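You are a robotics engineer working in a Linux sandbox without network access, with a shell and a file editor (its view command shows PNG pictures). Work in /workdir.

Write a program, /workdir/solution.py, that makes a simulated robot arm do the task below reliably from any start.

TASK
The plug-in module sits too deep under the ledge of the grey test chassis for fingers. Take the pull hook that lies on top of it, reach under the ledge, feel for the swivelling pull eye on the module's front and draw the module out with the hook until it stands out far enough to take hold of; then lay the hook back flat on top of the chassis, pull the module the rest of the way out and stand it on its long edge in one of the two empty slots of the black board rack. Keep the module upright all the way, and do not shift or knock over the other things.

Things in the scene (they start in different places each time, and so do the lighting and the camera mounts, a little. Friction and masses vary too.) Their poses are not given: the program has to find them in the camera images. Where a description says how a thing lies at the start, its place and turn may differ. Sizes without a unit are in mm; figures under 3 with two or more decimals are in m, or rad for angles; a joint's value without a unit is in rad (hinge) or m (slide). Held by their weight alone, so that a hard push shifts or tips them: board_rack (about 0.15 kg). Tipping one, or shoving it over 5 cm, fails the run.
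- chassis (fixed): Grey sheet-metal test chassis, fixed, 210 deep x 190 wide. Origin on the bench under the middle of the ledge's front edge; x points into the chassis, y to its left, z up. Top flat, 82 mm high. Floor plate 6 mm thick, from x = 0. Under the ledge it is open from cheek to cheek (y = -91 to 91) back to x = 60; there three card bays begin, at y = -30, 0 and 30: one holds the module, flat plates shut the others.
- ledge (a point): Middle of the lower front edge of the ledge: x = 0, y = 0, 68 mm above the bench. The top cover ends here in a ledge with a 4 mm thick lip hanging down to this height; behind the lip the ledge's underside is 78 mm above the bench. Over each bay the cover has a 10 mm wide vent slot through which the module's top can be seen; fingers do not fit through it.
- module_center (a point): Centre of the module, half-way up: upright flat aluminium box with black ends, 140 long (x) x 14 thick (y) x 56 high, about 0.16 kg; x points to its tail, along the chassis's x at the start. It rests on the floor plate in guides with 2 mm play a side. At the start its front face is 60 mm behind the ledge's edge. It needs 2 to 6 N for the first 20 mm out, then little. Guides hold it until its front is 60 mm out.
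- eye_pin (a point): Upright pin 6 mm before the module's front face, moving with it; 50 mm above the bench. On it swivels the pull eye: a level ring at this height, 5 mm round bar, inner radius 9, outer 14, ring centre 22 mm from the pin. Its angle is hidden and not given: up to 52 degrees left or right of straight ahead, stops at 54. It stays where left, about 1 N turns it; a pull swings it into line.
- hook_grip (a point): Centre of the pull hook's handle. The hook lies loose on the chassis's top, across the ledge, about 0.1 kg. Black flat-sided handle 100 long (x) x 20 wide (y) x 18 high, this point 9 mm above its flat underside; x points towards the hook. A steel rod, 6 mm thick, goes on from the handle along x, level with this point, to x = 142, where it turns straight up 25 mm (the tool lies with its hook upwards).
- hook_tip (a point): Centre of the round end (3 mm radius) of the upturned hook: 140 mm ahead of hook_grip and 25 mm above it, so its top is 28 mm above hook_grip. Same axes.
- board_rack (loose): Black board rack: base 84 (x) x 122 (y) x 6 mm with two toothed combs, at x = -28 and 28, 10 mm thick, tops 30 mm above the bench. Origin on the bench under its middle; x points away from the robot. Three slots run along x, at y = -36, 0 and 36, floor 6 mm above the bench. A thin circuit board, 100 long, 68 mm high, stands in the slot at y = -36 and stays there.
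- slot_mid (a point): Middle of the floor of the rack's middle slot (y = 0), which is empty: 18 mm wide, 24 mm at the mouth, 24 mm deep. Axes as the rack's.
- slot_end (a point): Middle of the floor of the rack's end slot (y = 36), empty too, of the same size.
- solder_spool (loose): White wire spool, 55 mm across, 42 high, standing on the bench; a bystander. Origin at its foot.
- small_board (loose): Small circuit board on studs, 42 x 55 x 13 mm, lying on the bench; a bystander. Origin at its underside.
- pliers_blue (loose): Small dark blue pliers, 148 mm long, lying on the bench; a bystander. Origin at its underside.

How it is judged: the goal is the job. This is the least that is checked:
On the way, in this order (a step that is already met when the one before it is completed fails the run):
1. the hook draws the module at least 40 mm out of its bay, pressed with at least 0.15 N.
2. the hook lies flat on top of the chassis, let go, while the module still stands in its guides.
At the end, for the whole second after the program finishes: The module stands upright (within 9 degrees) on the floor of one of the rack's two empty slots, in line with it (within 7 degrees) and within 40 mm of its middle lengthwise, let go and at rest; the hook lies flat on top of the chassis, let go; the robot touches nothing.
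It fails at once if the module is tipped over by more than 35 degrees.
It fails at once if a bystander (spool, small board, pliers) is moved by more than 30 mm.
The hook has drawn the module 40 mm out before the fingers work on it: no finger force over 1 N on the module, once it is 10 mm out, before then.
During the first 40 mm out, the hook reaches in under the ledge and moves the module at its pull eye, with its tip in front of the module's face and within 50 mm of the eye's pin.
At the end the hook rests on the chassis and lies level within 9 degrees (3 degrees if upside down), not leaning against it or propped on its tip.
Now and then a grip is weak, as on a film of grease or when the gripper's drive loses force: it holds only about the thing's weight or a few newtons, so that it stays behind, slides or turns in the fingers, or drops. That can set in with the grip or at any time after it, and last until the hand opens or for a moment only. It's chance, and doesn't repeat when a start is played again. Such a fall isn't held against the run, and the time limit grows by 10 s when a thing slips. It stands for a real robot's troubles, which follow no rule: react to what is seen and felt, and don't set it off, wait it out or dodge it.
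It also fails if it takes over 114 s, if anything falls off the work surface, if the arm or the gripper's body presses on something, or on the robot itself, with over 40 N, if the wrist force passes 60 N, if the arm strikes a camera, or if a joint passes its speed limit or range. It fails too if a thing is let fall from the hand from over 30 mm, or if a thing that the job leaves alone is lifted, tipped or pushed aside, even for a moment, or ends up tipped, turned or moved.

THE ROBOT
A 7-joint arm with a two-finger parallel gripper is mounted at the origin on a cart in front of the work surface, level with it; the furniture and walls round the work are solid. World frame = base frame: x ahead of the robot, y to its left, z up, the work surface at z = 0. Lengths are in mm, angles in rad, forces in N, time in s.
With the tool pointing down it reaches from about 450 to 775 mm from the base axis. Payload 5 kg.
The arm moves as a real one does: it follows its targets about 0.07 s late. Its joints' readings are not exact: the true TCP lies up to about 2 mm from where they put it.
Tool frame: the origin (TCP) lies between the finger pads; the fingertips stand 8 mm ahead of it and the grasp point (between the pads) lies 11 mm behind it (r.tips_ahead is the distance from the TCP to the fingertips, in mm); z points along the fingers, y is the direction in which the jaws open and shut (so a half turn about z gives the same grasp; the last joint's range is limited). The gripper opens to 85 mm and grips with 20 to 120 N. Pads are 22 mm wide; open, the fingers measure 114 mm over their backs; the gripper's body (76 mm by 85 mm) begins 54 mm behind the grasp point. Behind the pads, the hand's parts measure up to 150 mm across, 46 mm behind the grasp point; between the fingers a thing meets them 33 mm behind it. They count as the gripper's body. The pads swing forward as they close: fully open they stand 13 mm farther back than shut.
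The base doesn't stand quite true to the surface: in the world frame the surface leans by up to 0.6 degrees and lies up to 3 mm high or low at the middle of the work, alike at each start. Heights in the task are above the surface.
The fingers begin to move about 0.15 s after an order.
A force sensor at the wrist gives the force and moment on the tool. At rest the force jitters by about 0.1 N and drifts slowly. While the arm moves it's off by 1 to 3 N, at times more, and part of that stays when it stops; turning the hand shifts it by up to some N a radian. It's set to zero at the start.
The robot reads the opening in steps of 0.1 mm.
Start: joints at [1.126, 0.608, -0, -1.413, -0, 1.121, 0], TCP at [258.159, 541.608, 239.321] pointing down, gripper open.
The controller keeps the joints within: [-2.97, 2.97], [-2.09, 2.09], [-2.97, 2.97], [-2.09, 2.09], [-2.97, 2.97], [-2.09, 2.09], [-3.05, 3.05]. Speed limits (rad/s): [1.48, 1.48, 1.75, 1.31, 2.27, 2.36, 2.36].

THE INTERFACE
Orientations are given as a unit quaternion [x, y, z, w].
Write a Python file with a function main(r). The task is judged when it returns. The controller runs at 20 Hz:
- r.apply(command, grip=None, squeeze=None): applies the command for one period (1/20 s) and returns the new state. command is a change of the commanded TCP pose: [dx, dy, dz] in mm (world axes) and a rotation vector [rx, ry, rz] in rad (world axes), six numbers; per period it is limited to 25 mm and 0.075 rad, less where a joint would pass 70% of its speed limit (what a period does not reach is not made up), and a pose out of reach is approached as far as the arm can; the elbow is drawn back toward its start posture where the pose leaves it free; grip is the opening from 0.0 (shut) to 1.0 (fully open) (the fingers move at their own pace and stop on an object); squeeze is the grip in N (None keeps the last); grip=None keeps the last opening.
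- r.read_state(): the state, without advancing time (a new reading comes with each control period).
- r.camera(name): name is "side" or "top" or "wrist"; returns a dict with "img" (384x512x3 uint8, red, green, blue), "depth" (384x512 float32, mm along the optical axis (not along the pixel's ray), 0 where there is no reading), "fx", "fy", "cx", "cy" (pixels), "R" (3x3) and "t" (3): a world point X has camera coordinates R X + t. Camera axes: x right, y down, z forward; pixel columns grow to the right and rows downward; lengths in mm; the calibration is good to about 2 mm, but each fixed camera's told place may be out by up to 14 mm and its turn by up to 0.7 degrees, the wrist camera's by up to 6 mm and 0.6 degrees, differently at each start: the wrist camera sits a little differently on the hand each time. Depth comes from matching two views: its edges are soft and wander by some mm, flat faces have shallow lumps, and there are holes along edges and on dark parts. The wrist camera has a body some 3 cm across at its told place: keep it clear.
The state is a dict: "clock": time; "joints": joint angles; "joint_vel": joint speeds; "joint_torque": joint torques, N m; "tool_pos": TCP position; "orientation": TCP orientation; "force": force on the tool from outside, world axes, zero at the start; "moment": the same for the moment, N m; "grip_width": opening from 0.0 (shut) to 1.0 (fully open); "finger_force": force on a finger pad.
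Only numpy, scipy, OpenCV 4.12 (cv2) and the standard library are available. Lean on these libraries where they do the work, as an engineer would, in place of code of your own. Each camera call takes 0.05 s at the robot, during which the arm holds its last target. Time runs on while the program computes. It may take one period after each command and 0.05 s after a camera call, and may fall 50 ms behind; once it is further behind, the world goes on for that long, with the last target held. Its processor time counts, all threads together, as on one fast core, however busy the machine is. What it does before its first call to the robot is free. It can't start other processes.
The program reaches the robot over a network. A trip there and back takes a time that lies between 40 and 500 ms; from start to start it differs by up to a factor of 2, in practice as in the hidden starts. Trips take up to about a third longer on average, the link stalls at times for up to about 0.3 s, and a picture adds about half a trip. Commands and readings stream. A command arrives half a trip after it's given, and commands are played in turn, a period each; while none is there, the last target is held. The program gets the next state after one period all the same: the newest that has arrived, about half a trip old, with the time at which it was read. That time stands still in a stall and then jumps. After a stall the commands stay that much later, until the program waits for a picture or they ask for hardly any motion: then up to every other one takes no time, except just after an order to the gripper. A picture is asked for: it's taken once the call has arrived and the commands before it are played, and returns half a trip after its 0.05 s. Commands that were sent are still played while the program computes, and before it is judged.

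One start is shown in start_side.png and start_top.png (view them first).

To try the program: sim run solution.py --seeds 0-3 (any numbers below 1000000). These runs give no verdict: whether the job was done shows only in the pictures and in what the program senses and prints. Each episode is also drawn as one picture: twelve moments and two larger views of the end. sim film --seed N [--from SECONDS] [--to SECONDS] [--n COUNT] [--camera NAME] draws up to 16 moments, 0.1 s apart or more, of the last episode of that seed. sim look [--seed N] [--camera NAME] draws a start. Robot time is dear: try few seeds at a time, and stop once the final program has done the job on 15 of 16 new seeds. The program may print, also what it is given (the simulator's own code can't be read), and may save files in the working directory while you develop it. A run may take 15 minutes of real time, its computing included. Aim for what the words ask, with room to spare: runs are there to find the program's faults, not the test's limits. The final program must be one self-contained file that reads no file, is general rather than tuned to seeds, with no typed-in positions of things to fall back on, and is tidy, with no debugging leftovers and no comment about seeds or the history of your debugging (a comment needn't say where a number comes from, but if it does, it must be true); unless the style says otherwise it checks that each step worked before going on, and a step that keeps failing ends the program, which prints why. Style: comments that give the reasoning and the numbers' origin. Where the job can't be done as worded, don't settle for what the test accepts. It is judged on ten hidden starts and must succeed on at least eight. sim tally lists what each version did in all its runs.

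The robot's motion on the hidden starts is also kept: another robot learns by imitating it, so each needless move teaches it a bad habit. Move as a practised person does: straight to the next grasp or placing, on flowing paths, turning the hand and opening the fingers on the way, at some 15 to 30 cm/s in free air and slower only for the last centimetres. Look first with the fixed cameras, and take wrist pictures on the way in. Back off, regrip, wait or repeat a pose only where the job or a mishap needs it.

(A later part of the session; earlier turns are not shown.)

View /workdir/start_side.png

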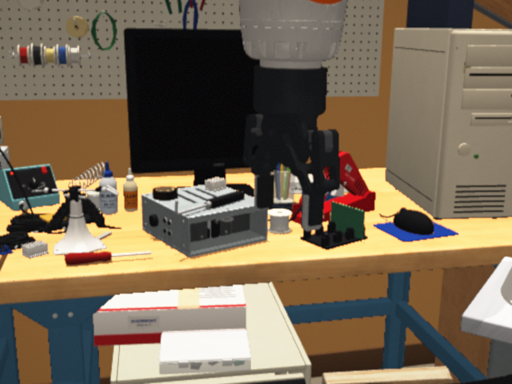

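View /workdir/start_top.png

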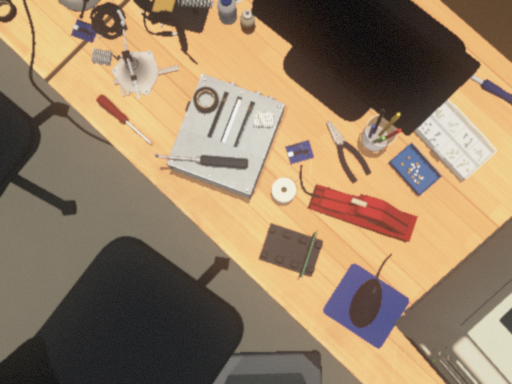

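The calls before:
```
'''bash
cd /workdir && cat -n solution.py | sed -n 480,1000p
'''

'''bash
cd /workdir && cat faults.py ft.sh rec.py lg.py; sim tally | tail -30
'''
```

```text
   480	        return None
   481	    # The handle ends where black turns to steel: at the threshold between the two shades.
   482	    shade = picture.sample(picture.brightness(), np.stack([x, 0 * x, z], -1)[None])[0]
   483	    black = shade < np.sqrt(np.nanpercentile(shade, 3) * np.nanpercentile(shade, 90))
   484	    order = np.argsort(x)
   485	    handle_end = x[order][np.cumsum(np.where(black[order], 1, -1)).argmax()]
   486	    # Take off the handle's half height and the rod's radius to get the hook's axis; the
   487	    # ferrule in between (about 10 long in the pictures) is left out.
   488	    clear = (x < handle_end - 4) | (x > handle_end + 14)
   489	    droop, axis_z = fit_line(x[clear], (z + np.where(x < handle_end, HANDLE_HIGH / 2, 3))[clear])
   490	    rod = TIP_X - HANDLE_LONG / 2
   491	    return (handle_end + rod * np.cos(droop) + TIP_TOP * np.sin(droop),
   492	            -axis_z - handle_end * np.tan(droop) - rod * np.sin(droop) + TIP_TOP * np.cos(droop), droop)
   493	
   494	
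   495	def module_in_hand(picture):
   496	    """The TCP's height above the module's underside and the droop (rad); None if the hand is empty."""
   497	    x, z = midline(picture).T
   498	    ahead = (x > 15) & (x < 55)
   499	    if ahead.sum() < 100:
   500	        return None
   501	    droop, top_z = fit_line(x[ahead], z[ahead])
   502	    return top_z * np.cos(droop) + MODULE_HIGH, droop
   503	
   504	
   505	# ---------------------------------------------------------------------------- motion
   506	
   507	# A straight stretch that takes the working point to p and turns the hand to yaw; its far
   508	# corner is rounded over blend mm.
   509	Leg = namedtuple("Leg", "p yaw speed blend")
   510	
   511	
   512	def leg(frame, local, speed=FAST, blend=0.0):
   513	    p = frame.world(local)
   514	    bearing = np.arctan2(p[1], p[0])            # the last joint is centred when the hand points outward
   515	    return Leg(p, bearing + wrap(frame.yaw - bearing), speed, blend)
   516	
   517	
   518	def trajectory(start, legs):
   519	    """Poses (x, y, z, yaw), one per period and from rest to rest, and the leg each belongs to."""
   520	    scale = np.array([1, 1, 1, YAW_ARM])
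   521	    corners = [np.r_[l.p, l.yaw] * scale for l in legs]
   522	    points, numbers = [start[None] * scale], [[0]]
   523	    for i, corner in enumerate(corners):
   524	        following = min(i + 1, len(legs) - 1)
   525	        back, on = points[-1][-1] - corner, corners[following] - corner
   526	        back_length, on_length = np.linalg.norm(back) + 1e-9, np.linalg.norm(on) + 1e-9
   527	        cut = min(legs[i].blend, back_length, on_length * (1 if i == len(legs) - 2 else 0.6))
   528	        enter, leave = corner + back * cut / back_length, corner + on * cut / on_length
   529	        line = np.linspace(corner + back, enter, int(2 * back_length) + 2)
   530	        t = np.linspace(0, 1, int(3 * cut) + 2)[:, None]
   531	        points += [line, (1 - t) ** 2 * enter + 2 * t * (1 - t) * corner + t ** 2 * leave]
   532	        numbers += [np.full(len(line), i), np.where(t[:, 0] < 0.5, i, following)]
   533	    points, numbers = np.concatenate(points), np.concatenate(numbers)
   534	    distinct = np.r_[True, np.linalg.norm(np.diff(points, axis=0), axis=1) > 1e-4]
   535	    points, numbers = points[distinct], numbers[distinct]
   536	    if len(points) < 3:
   537	        return points[-1:] / scale, numbers[-1:]
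   538	
   539	    # The fastest speeds that keep to ACCEL in the bends, in speeding up and in slowing down.
   540	    steps = np.diff(points, axis=0)
   541	    ds = np.linalg.norm(steps, axis=1)
   542	    bend = 2 * np.linalg.norm(np.diff(steps / ds[:, None], axis=0), axis=1) / (ds[1:] + ds[:-1])
   543	    squared = np.minimum(np.array([l.speed for l in legs])[numbers] ** 2, np.r_[0, ACCEL / (bend + 1e-9), 0])
   544	    gain = 2 * ACCEL * np.r_[0, np.cumsum(ds)]
   545	    squared = np.minimum.accumulate(squared - gain) + gain
   546	    squared = np.minimum.accumulate((squared + gain)[::-1])[::-1] - gain
   547	    speed = np.sqrt(np.maximum(squared, 0))
   548	    times = np.r_[0, np.cumsum(2 * ds / (speed[1:] + speed[:-1]))]
   549	    ticks = np.linspace(0, times[-1], int(np.ceil(times[-1] / DT)) + 1)[1:]
   550	    poses = np.stack([np.interp(ticks, times, column) for column in points.T], 1) / scale
   551	    # Steps that the arm cannot take are not made up, so never ask for a pose out of reach.
   552	    poses[:, :2] *= np.maximum(1, NEAREST / np.linalg.norm(poses[:, :2], axis=1))[:, None]
   553	    return poses, numbers[np.searchsorted(times, ticks).clip(max=len(times) - 1)]
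   554	
   555	
   556	class Arm:
   557	    """The robot with its hand pointing down.
   558	
   559	    Legs are given for a working point: the TCP while the hand is empty, else a point of the
   560	    thing held.  When that thing shifts in the fingers, the same legs still do the same job.
   561	    """
   562	
   563	    def __init__(self, robot):
   564	        self.robot, self.state = robot, robot.read_state()
   565	        axes = Rotation.from_quat(self.state["orientation"]).as_matrix()
   566	        self.pose = np.r_[self.state["tool_pos"], np.arctan2(axes[1, 0], axes[0, 0])]     # as commanded
   567	        self.point = np.zeros(3)    # the working point from the TCP: ahead, to the left, up
   568	        self.orders = {}            # for the gripper; they go out with the next step
   569	        self.mount = self.in_tool = None
   570	        self.holding = False
   571	        self.thing_width = self.grip_width = self.grip_force = 0.0
   572	
   573	    def calibrate_camera(self):
   574	        axes = Rotation.from_quat(self.state["orientation"]).as_matrix()
   575	        told = Picture(self.robot.camera("wrist")).in_frame(axes, self.state["tool_pos"])
   576	        self.mount = mount_error(told)
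   577	        self.in_tool = told.remounted(self.mount)
   578	
   579	    def look(self, at_grip=False):
   580	        """One wrist picture, in the world frame and in the tool frame.
   581	
   582	        The late readings catch up meanwhile; at_grip takes them as the grip's new normal.
   583	        """
   584	        raw = self.robot.camera("wrist")
   585	        if at_grip:
   586	            self.step()
   587	            self.note_grip()
   588	        return Picture(raw).remounted(self.mount), Picture(raw, self.in_tool.R, self.in_tool.t)
   589	
   590	    def frame(self, measured=False):
   591	        """The frame of the working point, as commanded or as last read."""
   592	        return Frame(self.state["tool_pos"] if measured else self.pose[:3], self.pose[3]).child(self.point)
   593	
   594	    def step(self, pose=None):
   595	        change = np.zeros(4) if pose is None else pose - self.pose
   596	        self.state = self.robot.apply([*change[:3], 0, 0, change[3]], **self.orders)
   597	        self.pose, self.orders = self.pose + change, {}
   598	
   599	    def wait(self, seconds):
   600	        for _ in range(round(seconds / DT)):
   601	            self.step()
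   602	
   603	    def move(self, *legs, stop_if=lambda: False):
   604	        """Follow the legs, braking along the path once stop_if holds; returns the legs left."""
   605	        for_tcp = [l._replace(p=Frame(l.p, l.yaw).world(-self.point)) for l in legs]
   606	        poses, numbers = trajectory(self.pose, for_tcp)
   607	        for i, pose in enumerate(poses):
   608	            self.step(pose)
   609	            if stop_if():
   610	                for ahead in (0.7, 1.1, 1.25):
   611	                    self.step(np.array([np.interp(i + ahead, np.arange(len(poses)), c) for c in poses.T]))
   612	                return list(legs[numbers[i]:])
   613	        return []
   614	
   615	    def width(self):
   616	        return self.state["grip_width"] * FULL_OPEN
   617	
   618	    def open(self, width):
   619	        self.orders["grip"] = width / FULL_OPEN
   620	        self.point, self.holding = np.zeros(3), False
   621	
   622	    def release(self, width=OPEN):
   623	        self.open(width)
   624	        self.wait(0.25)             # the fingers begin to move after 0.15 s
   625	
   626	    def grasp(self, width, point):
   627	        """Close on a thing of that width, whose working point then lies at point."""
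   628	        self.orders = {"grip": 0.0, "squeeze": SQUEEZE}
   629	        for _ in range(round(2.0 / DT)):
   630	            before = self.width()
   631	            self.step()
   632	            if self.width() < width - 5 or self.state["finger_force"] > 0.7 * SQUEEZE and before - self.width() < 0.15:
   633	                break
   634	        self.thing_width, self.point, self.holding = width, np.array(point, float), True
   635	        self.note_grip()
   636	        if abs(self.width() - width) > 3 or self.weak():        # the pads give by 1 to 2 mm
   637	            self.release()
   638	            raise Mishap("the fingers did not get a firm hold")
   639	
   640	    def note_grip(self):
   641	        self.grip_width, self.grip_force = self.width(), self.state["finger_force"]
   642	
   643	    def lost(self):
   644	        return self.width() < self.thing_width - 5
   645	
   646	    def weak(self):
   647	        return self.state["finger_force"] < 0.6 * SQUEEZE
   648	
   649	    def faltered(self):
   650	        """Whether the readings show a slip, however brief.
   651	
   652	        In recorded runs a sound grip kept its opening, and its force to about 1 N; each
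   653	        slip left the opening 0.3 mm or the force 4 N off.
   654	        """
   655	        return abs(self.width() - self.grip_width) > 0.25 or abs(self.state["finger_force"] - self.grip_force) > 3
   656	
   657	
   658	# ---------------------------------------------------------------------------- the job
   659	
   660	class Job:
   661	    def __init__(self, robot):
   662	        self.arm = Arm(robot)
   663	        self.chassis = self.rack = self.bay = None
   664	        self.standing = None        # points on the things that stood on the bench at the start
   665	        self.rack_side = None       # sign of the rack's y seen from the chassis
   666	        self.rack_gap = None        # |y| of its nearest corner
   667	        self.hook = None            # where the hook lies, if that is known
   668	        self.rest = None            # where it is laid back
   669	        self.module = None          # the middle of the module's underside, if that is known
   670	        self.face = FACE_HOME       # the module's face is at this x or deeper in
   671	        self.pulling = False        # the hook is up in the eye, or meant to be
   672	        self.hang = 0.0             # how much lower the held thing reaches for being tilted
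   673	
   674	    def run(self):
   675	        self.find_things()
   676	        for work, name in ((self.hook_work, "drawing the module with the hook"),
   677	                           (self.module_work, "standing the module in the rack")):
   678	            for _ in range(TRIES):
   679	                try:
   680	                    work()
   681	                    break
   682	                except Mishap as mishap:
   683	                    print(f"mishap while {name}: {mishap}")
   684	            else:
   685	                raise Failure(f"{name} went wrong {TRIES} times")
   686	
   687	    def find_things(self):
   688	        top = Picture(self.arm.robot.camera("top"))
   689	        self.arm.calibrate_camera()
   690	        rough, hook, rack, standing = survey(top)
   691	        self.arm.open(OPEN)
   692	        self.arm.move(self.hook_viewpoint(Frame([*hook.p[:2], LID_Z + HANDLE_HIGH / 2], hook.yaw)))
   693	        picture, _ = self.arm.look()
   694	        self.chassis, in_vents = locate_chassis(picture, rough)
   695	        self.bay = BAYS[np.argmax(in_vents + vent_brightness(top, rough))]
   696	        self.rack = self.chassis.child((*rough.local(rack.p)[:2], 0), rack.yaw - rough.yaw)
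   697	        self.standing = self.chassis.world(rough.local(standing))
   698	        self.rack_side = np.sign(rough.local(rack.p)[1])
   699	        self.rack_gap = np.abs(rough.local(rack.world(grid((-42, 42), (-61, 61), 0)))[..., 1]).min()
   700	        self.hook = locate_hook(picture, self.chassis)
   701	        # The hook goes back across the ledge as it lay, behind the hand that takes the
   702	        # module (38 past LEDGE_CLEAR) and with its handle in that hand's picture.
   703	        side = np.sign(wrap(hook.yaw - rough.yaw))
   704	        self.rest = self.chassis.child((45, self.bay / 2 - 30 * side, LID_Z + HANDLE_HIGH / 2), side * np.pi / 2)
   705	
   706	    def to(self, x, y, z, speed=FAST, blend=0.0, turn=0.0):
   707	        """The leg to a place given in the chassis's frame, with the hand pointing into it."""
   708	        return leg(self.chassis.child((x, y, z), turn), (0, 0, 0), speed, blend)
   709	
   710	    def where(self, measured=False):
   711	        """The working point in the chassis's frame."""
   712	        return self.chassis.local(self.arm.frame(measured).p)
   713	
   714	    def turn(self):
   715	        return wrap(self.arm.pose[3] - self.chassis.yaw)
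   716	
   717	    def vertically(self, z, speed=200.0, blend=20.0):
   718	        """The leg straight up or down to z above the bench."""
   719	        return self.to(*self.where()[:2], z, speed, blend, self.turn())
   720	
   721	    def rise(self, z):
   722	        """Legs that bring the working point up to z, if it is lower."""
   723	        return [self.vertically(z)] if self.where()[2] < z else []
   724	
   725	    # ------------------------------------------------------------------------ hook
   726	    # While the hook is held, the working point is the top of its tip.
   727	
   728	    def hook_work(self):
   729	        """Get the module standing out and the hook lying on the lid, whichever is still to do."""
   730	        if self.hook is None and not self.arm.holding:
   731	            self.search_hook()
   732	        if not self.module_stands_out():
   733	            if not self.arm.holding:
   734	                self.take_hook()
   735	            self.draw_module()
   736	            self.lay_hook(self.unhook())
   737	        elif not self.hook_on_lid():
   738	            self.take_hook()
   739	            self.lay_hook(self.lift())
   740	        self.view_module()
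   741	        if not self.hook_on_lid():
   742	            raise Mishap("the hook does not lie on the lid")
   743	        if not self.module_stands_out():
   744	            raise Mishap("the module does not stand out far enough")
   745	
   746	    def hook_on_lid(self):
   747	        return self.hook is not None and self.chassis.local(self.hook.p)[2] > LID_Z
   748	
   749	    def module_stands_out(self):
   750	        return self.module is not None and self.chassis.local(self.module.p)[0] - MODULE_LONG / 2 < FACE_ENOUGH
   751	
   752	    @staticmethod
   753	    def hook_viewpoint(hook):
   754	        """From here the wrist camera sees the whole hook, and most of the lid around it."""
   755	        return leg(hook, (45, 0, 112))
   756	
   757	    def take_hook(self):
   758	        # Hold the handle forward of its balance point only if the pull would else end out of reach.
   759	        for grip_x in np.arange(HOOK_GRIP_X, 38, 2):
   760	            hand = self.chassis.world((FACE_OUT - TIP_LEAD - TIP_X + grip_x, self.bay, 0))
   761	            if np.hypot(*hand[:2]) > NEAREST + 3:
   762	                break
   763	        hook, self.hook, self.hang, self.pulling = self.hook, None, 0.0, False
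   764	        # Stay above the lid until over the handle, should that lie on the bench.
   765	        above = max(30, LID_Z + 25 - self.chassis.local(hook.p)[2])
   766	        self.arm.move(leg(hook, (grip_x, 0, above), 220, 12), leg(hook, (grip_x, 0, 15), 200),
   767	                      leg(hook, (grip_x, 0, HOOK_GRIP_Z), 100))
   768	        self.arm.grasp(HANDLE_WIDE, (TIP_X - grip_x, 0, TIP_TOP - HOOK_GRIP_Z))
   769	
   770	    def measure_hook(self, after_falter=False):
   771	        """Take the hook's place in the fingers from a picture; True if it is fit for work.
   772	
   773	        Tip up, the handle's end would touch the bench (5 mm in 190); tip down, the eye could
   774	        slide off.  Sunk by over 7, less than half of the handle is left between the pads.
   775	        """
   776	        seen = hook_in_hand(self.arm.look(after_falter)[1])
   777	        held = seen is not None and not self.arm.lost()
   778	        if held:
   779	            self.arm.point[[0, 2]] = seen[:2]
   780	        if self.pulling:
   781	            self.face = min(self.face, self.where()[0] + TIP_LEAD)
   782	        if not held:
   783	            self.arm.release()
   784	            raise Mishap("the hook left the fingers")
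   785	        ahead, up, droop = seen
   786	        self.hang = (TIP_X + HANDLE_LONG / 2) * max(0, -droop)
   787	        sunk = TIP_TOP - HOOK_GRIP_Z - up - ahead * droop
   788	        return not self.arm.weak() and -0.026 < droop < 0.09 and sunk < 7 and ahead < TIP_X + 8
   789	
   790	    def check_hook(self, after_falter=False):
   791	        """Put the hook down for a fresh grip unless it is fit, or the module is as good as out."""
   792	        if not self.measure_hook(after_falter) and not (self.pulling and self.face < -10):
   793	            self.put_hook_down()
   794	            raise Mishap("the hook slipped in the fingers")
   795	
   796	    def carry_hook(self, *legs, stop_if=lambda: False):
   797	        """Follow the legs, looking at the hook whenever the grip falters; False if stop_if ended it."""
   798	        while legs:
   799	            legs = self.arm.move(*legs, stop_if=lambda: stop_if() or self.arm.faltered())
   800	            if legs:
   801	                self.check_hook(after_falter=True)
   802	                if stop_if():
   803	                    return False
   804	        return True
   805	
   806	    def outside(self):
   807	        """An x for the tip that is clear of both the ledge and the eye, which reaches 42 before the face."""
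   808	        return max(min(-28, self.face - 52), FACE_OUT - TIP_LEAD)
   809	
   810	    def withdraw(self):
   811	        """Legs that take a low hook out from under the ledge and the eye."""
   812	        x, y, top = self.where()
   813	        if top > LID_Z or abs(y) > LID_WIDE / 2:
   814	            return []
   815	        low = max(TOP_UNDER, self.top_over(0))
   816	        return [self.vertically(low, 80, 3), self.to(min(x, self.outside()), y, low, 150, 10, self.turn())]
   817	
   818	    def lift(self):
   819	        """Legs that take the hook from wherever it is up to travelling height."""
   820	        legs = self.withdraw()
   821	        x, y, _ = self.chassis.local(legs[-1].p) if legs else self.where()
   822	        return legs + [self.to(x, y, TOP_TRAVEL + self.hang, 180, 22, self.turn())]
   823	
   824	    def draw_module(self):
   825	        # Come in beside the eye, which reaches 31 to either side: on the rack's side, where
   826	        # the bench is deeper, unless the bay is next to the rack.
   827	        side = -self.rack_side if self.bay * self.rack_side > 0 else self.rack_side
   828	        beside, disturbed = self.bay + 40 * side, self.face < FACE_HOME
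   829	        y, top = (self.bay, TOP_UNDER) if disturbed else (beside, TOP_SWEEP)
   830	        way = self.withdraw()
   831	        if not way or abs(self.turn()) > 0.8:
   832	            way = [*self.lift(), self.to(self.outside(), y, TOP_TRAVEL, FAST, 45)]
   833	        self.pulling = False
   834	        self.carry_hook(*way, self.to(self.outside(), y, top, 220))
   835	        self.check_hook()
   836	        way = self.feel_face(beside) if disturbed else []
   837	        face = self.face
   838	
   839	        # The eye's angle is unknown, so feel across its whole swing with the upright.  The
   840	        # stroke slants outward to push square to the swing, and ends 17 (the eye's radius
   841	        # and the rod's) from where the eye's centre is at 45 degrees.  The eye is then
   842	        # between 45 and 52 degrees, short of its stop and known to 2 mm, wherever it was.
   843	        sweep = [self.to(face - 15, beside, TOP_SWEEP, 150, 8),
   844	                 self.to(face - 27, self.bay + 0.5 * side, TOP_SWEEP, 70, 1)]
   845	        # Dip under the bar and come up through the ring, 22 from the pin at 46 degrees.
   846	        eye_x, eye_y = face - 21.3, self.bay - 15.8 * side
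   847	        hook_in = [self.to(face - 28, self.bay + 3 * side, TOP_UNDER, 70, 3),
   848	                   self.to(eye_x, eye_y, TOP_UNDER, 70, 3),
   849	                   self.to(eye_x, eye_y, TOP_HOOKED, 50, 4)]
   850	        # Swing the eye into line and pull, slowly until the late readings can tell how it goes.
   851	        end = FACE_OUT - TIP_LEAD
   852	        pull = [self.to(face - 31, self.bay - 8 * side, TOP_HOOKED, 50, 8),
   853	                self.to(face - 40, self.bay, TOP_HOOKED, 50, 8),
   854	                self.to(max(face - TIP_LEAD - 48, end + 1), self.bay, TOP_HOOKED, 50),
   855	                self.to(end, self.bay, TOP_HOOKED, 140)]
   856	
   857	        # The module needs 2 N or more for 20 mm, then little.  That fall in drag proves the
   858	        # catch: a missed eye gives no drag, a slipping handle an even one.
   859	        idle, tight, loose = [], [], []
   860	
   861	        def no_breakaway():
   862	            self.pulling |= self.where()[2] > TOP_HOOKED - 1
   863	            out = FACE_HOME - TIP_LEAD - self.where(measured=True)[0]
   864	            if not self.pulling:
   865	                idle.append(self.drag())
   866	            elif face > FACE_HOME - 5:
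   867	                if 7 < out < 16:
   868	                    tight.append(self.drag())
   869	                elif out > 27 and len(loose) < 3:
   870	                    loose.append(self.drag())
   871	            return len(loose) == 3 and len(tight) > 0 and np.median(tight) - np.median(loose) < 0.45
   872	
   873	        if not self.carry_hook(*way, *sweep, *hook_in, *pull, stop_if=no_breakaway):
   874	            if np.median(tight) - np.median(idle) < 0.5:
   875	                self.face = face        # no drag at all, so it has not moved
   876	            raise Mishap("the module was not felt to come loose")
   877	        self.check_hook()
   878	        self.pulling = False
   879	
   880	    def drag(self):
   881	        """Force on the hook's tip along the chassis's x, plus an offset.
   882	
   883	        The moment is much steadier than the force reading; the sensor sits about 0.16 m
   884	        above the eye (the ratio of the two in recorded pulls).
   885	        """
   886	        return -(self.arm.state["moment"] @ self.chassis.R[:, 1]) / 0.16
   887	
   888	    def feel_face(self, beside):
   889	        """Find a module that an earlier try may have moved; returns legs to beside it.
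   890	
   891	        The tip creeps in below the eye until it is felt to push the module (0.5 to 0.8 N in
   892	        recorded runs).  The face is then at the tip, or at home if nothing was felt.  Some 25
   893	        before home a pushed module meets a hard stop, so from there on the creep is slow
   894	        enough for the late readings to end it in time.
   895	        """
   896	        self.carry_hook(self.to(self.face - 12, self.bay, TOP_UNDER, 120))
   897	        self.arm.wait(0.5)
   898	        drags = []
   899	        for _ in range(5):
   900	            self.arm.step()
   901	            drags.append(self.drag())
   902	        free = np.median(drags)
   903	
   904	        def touched():
   905	            drags.append(self.drag())
   906	            return free - np.median(drags[-3:]) > 0.25 or self.arm.faltered()
   907	
   908	        self.arm.move(self.to(max(FACE_HOME - 45, self.face - 11), self.bay, TOP_UNDER, 25),
   909	                      self.to(FACE_HOME - 6, self.bay, TOP_UNDER, 6), stop_if=touched)
   910	        if self.arm.faltered():
   911	            self.check_hook(after_falter=True)
   912	            raise Mishap("the grip faltered in feeling for the module")
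   913	        pushed_to = self.where()[0] + 3
   914	        self.face = pushed_to if pushed_to < FACE_HOME - 3.5 else FACE_HOME
   915	        return [self.to(self.face - 15, self.bay, TOP_UNDER, 100, 5),
   916	                self.to(self.face - 22, beside, TOP_UNDER, 120, 4),
   917	                self.to(self.face - 22, beside, TOP_SWEEP, 80, 4)]
   918	
   919	    def top_over(self, support):
   920	        """Height of the hook's top at which its lowest point is just above that support."""
   921	        return support + TOP_LYING + LET_GO_GAP + self.hang
   922	
   923	    def unhook(self):
   924	        """Legs that ease the pull, dip out of the eye and rise beside it, away from the robot."""
   925	        x, low = FACE_OUT - TIP_LEAD + 5, max(TOP_UNDER - 1, self.top_over(0) - 1)
   926	        y = max((self.bay - 32, self.bay + 32), key=lambda y: np.hypot(*self.chassis.world((x, y, 0))[:2]))
   927	        return [self.to(x, self.bay, TOP_HOOKED, 70, 3), self.to(x, self.bay, low, 90, 3),
   928	                self.to(x, y, low, 150, 12), self.to(x, y, TOP_TRAVEL + 5, FAST, 55)]
   929	
   930	    def lay_hook(self, way):
   931	        """Take the hook along the way to its resting place and let go.
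   932	
   933	        A weak grip is no reason to give up here: the lid is where it would be put down anyway.
   934	        """
   935	        def down():
   936	            z = self.top_over(-HANDLE_HIGH / 2)
   937	            return [leg(self.rest, (TIP_X, 0, z + 30), FAST, 20), leg(self.rest, (TIP_X, 0, z + 8), 120),
   938	                    leg(self.rest, (TIP_X, 0, z), 40)]
   939	
   940	        self.set_down(way, down, self.measure_hook)
   941	        self.arm.release()
   942	
   943	    def set_down(self, way, down, measure):
   944	        """Follow the way and the legs that down() gives, measuring anew whenever the grip falters."""
   945	        legs = way + down()
   946	        while legs:
   947	            left = len(self.arm.move(*legs, stop_if=self.arm.faltered))
   948	            if left:
   949	                measure(after_falter=True)
   950	            legs = (way + down())[-left:] if left else []
   951	
   952	    def put_hook_down(self):
   953	        """Lay the hook on the nearest safe place, so as to take it afresh."""
   954	        hand_x, _, hand_z = self.chassis.local(self.arm.pose[:3])
   955	        self.pulling = False
   956	        if hand_x > 20:
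   957	            self.arm.move(self.vertically(self.top_over(LID_Z), 40), stop_if=self.arm.lost)
   958	            self.arm.release()
   959	        elif hand_z < LID_Z and self.face > 45 and (self.arm.weak() or self.arm.point[0] > TIP_X + 8):
   960	            # Too loose to lift.  The bench ends close before the ledge (45 to 115 in the top
   961	            # pictures), so slant the hook, tip well inside and handle toward the rack.
   962	            low, slant = max(TOP_UNDER, self.top_over(0)), -0.6 * self.rack_side
   963	            x, y = min(43, self.face - 10), (min(self.rack_gap, 155) - 134) * self.rack_side
   964	            self.arm.move(self.vertically(low, 100, 3), self.to(x, y, low, 150, 3, slant),
   965	                          self.to(x, y, self.top_over(0), 30, 0, slant), stop_if=self.arm.lost)
   966	            self.arm.release()
   967	        else:
   968	            self.lay_hook(self.lift())
   969	
   970	    def search_hook(self):
   971	        """Look for the hook: where the hand let go, then before the ledge, then on the lid."""
   972	        x, y, _ = self.where()
   973	        here = self.chassis.child((x, y, LID_Z + (100 if x > -30 else 60)), self.turn())
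   974	        for view in (leg(here, (25, 0, 0)), self.to(-70, 0, 210), self.hook_viewpoint(self.rest)):
   975	            self.arm.move(*self.rise(LID_Z + 45), view)
   976	            picture, _ = self.arm.look()
   977	            self.hook = locate_hook(picture, self.chassis)
   978	            self.module = locate_module(picture, self.chassis, self.to(0, self.bay, 0).p) or self.module
   979	            if self.hook is not None:
   980	                return
   981	        raise Failure("the hook is nowhere to be seen")
   982	
   983	    def view_module(self):
   984	        """On the way to the module, check both that it stands out and that the hook lies."""
   985	        view = self.to(LEDGE_CLEAR, self.bay, LID_Z + 50)
   986	        self.arm.move(*self.rise(LID_Z + 45), view)
   987	        picture, _ = self.arm.look()
   988	        self.hook, self.module = locate_hook(picture, self.chassis), locate_module(picture, self.chassis, view.p)
   989	        if self.module is None:
   990	            self.face = max(self.face, -30)         # with more than that out it would have been seen
   991	        else:
   992	            self.face = self.chassis.local(self.module.p)[0] - MODULE_LONG / 2 - 4
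   993	
   994	    # ------------------------------------------------------------------------ module
   995	    # While the module is held, the working point is the middle of its underside.
   996	
   997	    def module_work(self):
   998	        if self.module is None:
   999	            self.search_module()
  1000	            if self.module_in_slot():
```

```text

ST={}
def since(R,name):
    k=[i for n,i in R.marks if n==name]; return len(R.log)-k[0] if k else -1
def fault(R,c,k):
    j=getattr(R,'job',None)
    if j is None: return c,k
    a=j.arm; x,y,z=j.where()
    def blip(w,n):
        ST['t']=ST.get('t',0)+1
        if ST['t']==1: k['grip']=w/85
        if ST['t']==1+n: k['grip']=0.
    if FAULT=='miss':      # first try stays under the eye
        if a.holding and 'done' not in ST:
            if j.pulling or ST.get('on'):
                ST['on']=1
            if ST.get('d',0)<19 and x>30 and abs(y-j.bay)>14 and abs(y-j.bay)<17 and c[2]>0: ST['d']=ST.get('d',0)+c[2]; c=list(c); c[2]=0
            elif ST.get('d',0)>0 and c[2]<0 and x<0: u=min(ST['d'],-c[2]); ST['d']-=u; c=list(c); c[2]+=u; ST.update({'done':1} if ST['d']<1e-6 else {})
    if FAULT=='unhook':    # the tip dips out of the eye part-way
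        if j.pulling and x<-25 and 'done' not in ST and ST.get('d',0)<18 and not ST.get('back'): ST['d']=ST.get('d',0)+6; c=list(c); c[2]-=6
        elif ST.get('d',0)>0 and c[2]<0 and not j.pulling: ST['back']=1; u=min(ST['d'],-c[2]); ST['d']-=u; c=list(c); c[2]+=u
    if FAULT=='hookweak' and (x>30 and z<60 and a.holding or ST.get('weak')) and 'done' not in ST:
        ST['weak']=1
        if k.get('grip',0)>0: ST['weak']=0; ST['done']=1
    if FAULT=='modweak' and (since(R,'carry_module')>0 and z>45 or ST.get('weak')) and 'done' not in ST:
        ST['weak']=1
        if k.get('grip',0)>0: ST['weak']=0; ST['done']=1
    if FAULT=='pullweak' and (since(R,'carry_module')>3 or ST.get('weak')) and 'done' not in ST:
        ST['weak']=1
        if k.get('grip',0)>0: ST['weak']=0; ST['done']=1
    if FAULT=='droop' and (since(R,'carry_module')>0 and z>49 or 't' in ST): blip(15,1)
    if FAULT=='hookblip' and (since(R,'draw_module')>25 or 't' in ST): blip(20.5,1)
    if FAULT=='bigdroop' and (since(R,'carry_module')>0 and z>49 or 't' in ST): blip(13.6,3)
    if FAULT=='hookdrop' and (since(R,'lay_hook')>0 and z>120 and j.chassis.local(a.pose[:3])[0]>10 or 't' in ST): blip(30,4)
    return c,k
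def tamper(st):
    return dict(st,finger_force=12.) if ST.get('weak') else st
(cat solution.py rec.py; echo "FAULT='$1'"; cat faults.py) > run_$1.py; echo "== $1"; sim run run_$1.py --seeds $2

_main=main
def main(r):
    import pickle,traceback
    Frame.__repr__=lambda s:'(%.1f %.1f %.1f | %.2f)'%(*s.p,np.degrees(s.yaw))
    np.set_printoptions(precision=2,suppress=True)
    class Rec:
        def __init__(s): s.log=[]; s.pics=[]; s.marks=[]
        def read_state(s): return r.read_state()
        def apply(s,c,**k):
            if 'fault' in globals(): c,k=fault(s,c,k)
            st=r.apply(c,**k); st=tamper(st) if 'tamper' in globals() else st; s.log.append((np.array(c),k,st)); return st
        def camera(s,n):
            c=r.camera(n); s.pics.append((n,len(s.log),c)); return c
    R=Rec(); s0=r.read_state(); out=[]
    def tr(name):
        f=globals()[name]
        def g(*a):
            v=f(*a); out.append('%s@%.1f=%s'%(name.replace('locate_',''),r.read_state()['clock'],np.array(v) if name.endswith('hand') and v else v if name!='locate_chassis' else (v[0],np.array(v[1])))); return v
        globals()[name]=g
    for n in ('locate_chassis','locate_hook','locate_module','locate_rack','hook_in_hand','module_in_hand'): tr(n)
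    for n in ('take_hook','draw_module','feel_face','lay_hook','put_hook_down','search_hook','view_module','take_module','put_module_down','carry_module','seat_module','search_module'):
        def w(f,n=n):
            def g(s,*a): R.marks.append((n,len(R.log))); R.job=s; return f(s,*a)
            return g
        setattr(Job,n,w(getattr(Job,n)))
    try: _main(R)
    except BaseException as e: print(traceback.format_exc()[-700:] if 'Over' not in type(e).__name__ else 'OVER')
    finally:
        j=getattr(R,'job',None)
        if j and j.module: out.append('END %s %.1f'%(j.rack.local(j.module.p),np.degrees(wrap(j.module.yaw-j.rack.yaw))))
        ff=np.array([l[2]['finger_force'] for l in R.log]); ww=np.array([l[2]['grip_width'] for l in R.log]); 
        t=R.pics[0][2]; key=round(-(t['R'].T@t['t'])[2]*100)
        print('log',key,'bay',getattr(getattr(R,'job',0),'bay',None),'; '.join(out)); pickle.dump(dict(log=R.log,pics=R.pics,marks=R.marks,s0=s0),open('data/r_%d.pkl'%key,'wb'))
import pickle,sys,numpy as np
np.set_printoptions(precision=2,suppress=True,linewidth=190)
D=pickle.load(open('data/r_%s.pkl'%sys.argv[1],'rb')); p=D['s0']['tool_pos'].copy(); M={i:n for n,i in D['marks']}; PI={i:n for n,i,c in D['pics']}
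a=float(sys.argv[2]); b=float(sys.argv[3]); yaw=np.radians(float(sys.argv[4])) if len(sys.argv)>4 else 0
R=np.array([[np.cos(yaw),-np.sin(yaw),0],[np.sin(yaw),np.cos(yaw),0],[0,0,1]])
for i,(c,k,s) in enumerate(D['log']):
    p=p+c[:3]
    if a<=s['clock']<=b: print('%.2f'%s['clock'],p@R,s['tool_pos']@R,'F',s['force']@R,'M',s['moment']@R*10,'%.1f %.1f'%(s['grip_width']*85,s['finger_force']),k or '',M.get(i,''),PI.get(i,''))
versions 1-8: 29 runs
version 9, run.py: 4 runs, on seeds 0-3; peak wrist force 7 N, highest fall 306 mm, largest shift of a thing to be left alone 0 mm
version 10, run.py: 6 runs, on seeds 0-5; peak wrist force 8 N, highest fall 1 mm, largest shift of a thing to be left alone 6 mm
version 11, run_miss.py: 1 runs, on seeds 4; peak wrist force 6 N, highest fall 1 mm, largest shift of a thing to be left alone 0 mm
version 12, run_unhook.py: 1 runs, on seeds 1; peak wrist force 60 N, highest fall 0 mm, largest shift of a thing to be left alone 0 mm
version 13, run_hookweak.py: 1 runs, on seeds 0; peak wrist force 13 N, highest fall 0 mm, largest shift of a thing to be left alone 0 mm
version 14, run_modweak.py: 1 runs, on seeds 2; peak wrist force 8 N, highest fall 0 mm, largest shift of a thing to be left alone 0 mm
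version 15, run_pullweak.py: 1 runs, on seeds 3; peak wrist force 7 N, highest fall 1 mm, largest shift of a thing to be left alone 0 mm
version 16, run_droop.py: 1 runs, on seeds 5; peak wrist force 6 N, highest fall 1 mm, largest shift of a thing to be left alone 0 mm
version 17, run_unhook.py: 1 runs, on seeds 1; peak wrist force 6 N, highest fall 0 mm, largest shift of a thing to be left alone 0 mm
version 18, run_hookblip.py: 1 runs, on seeds 6; peak wrist force 11 N, highest fall 0 mm, largest shift of a thing to be left alone 0 mm
version 19, run_bigdroop.py: 1 runs, on seeds 7; peak wrist force 6 N, highest fall 0 mm, largest shift of a thing to be left alone 0 mm
version 20, run_hookdrop.py: 1 runs, on seeds 8; peak wrist force 61 N, highest fall 12 mm, largest shift of a thing to be left alone 0 mm
The program as it stands hasn't run.
```

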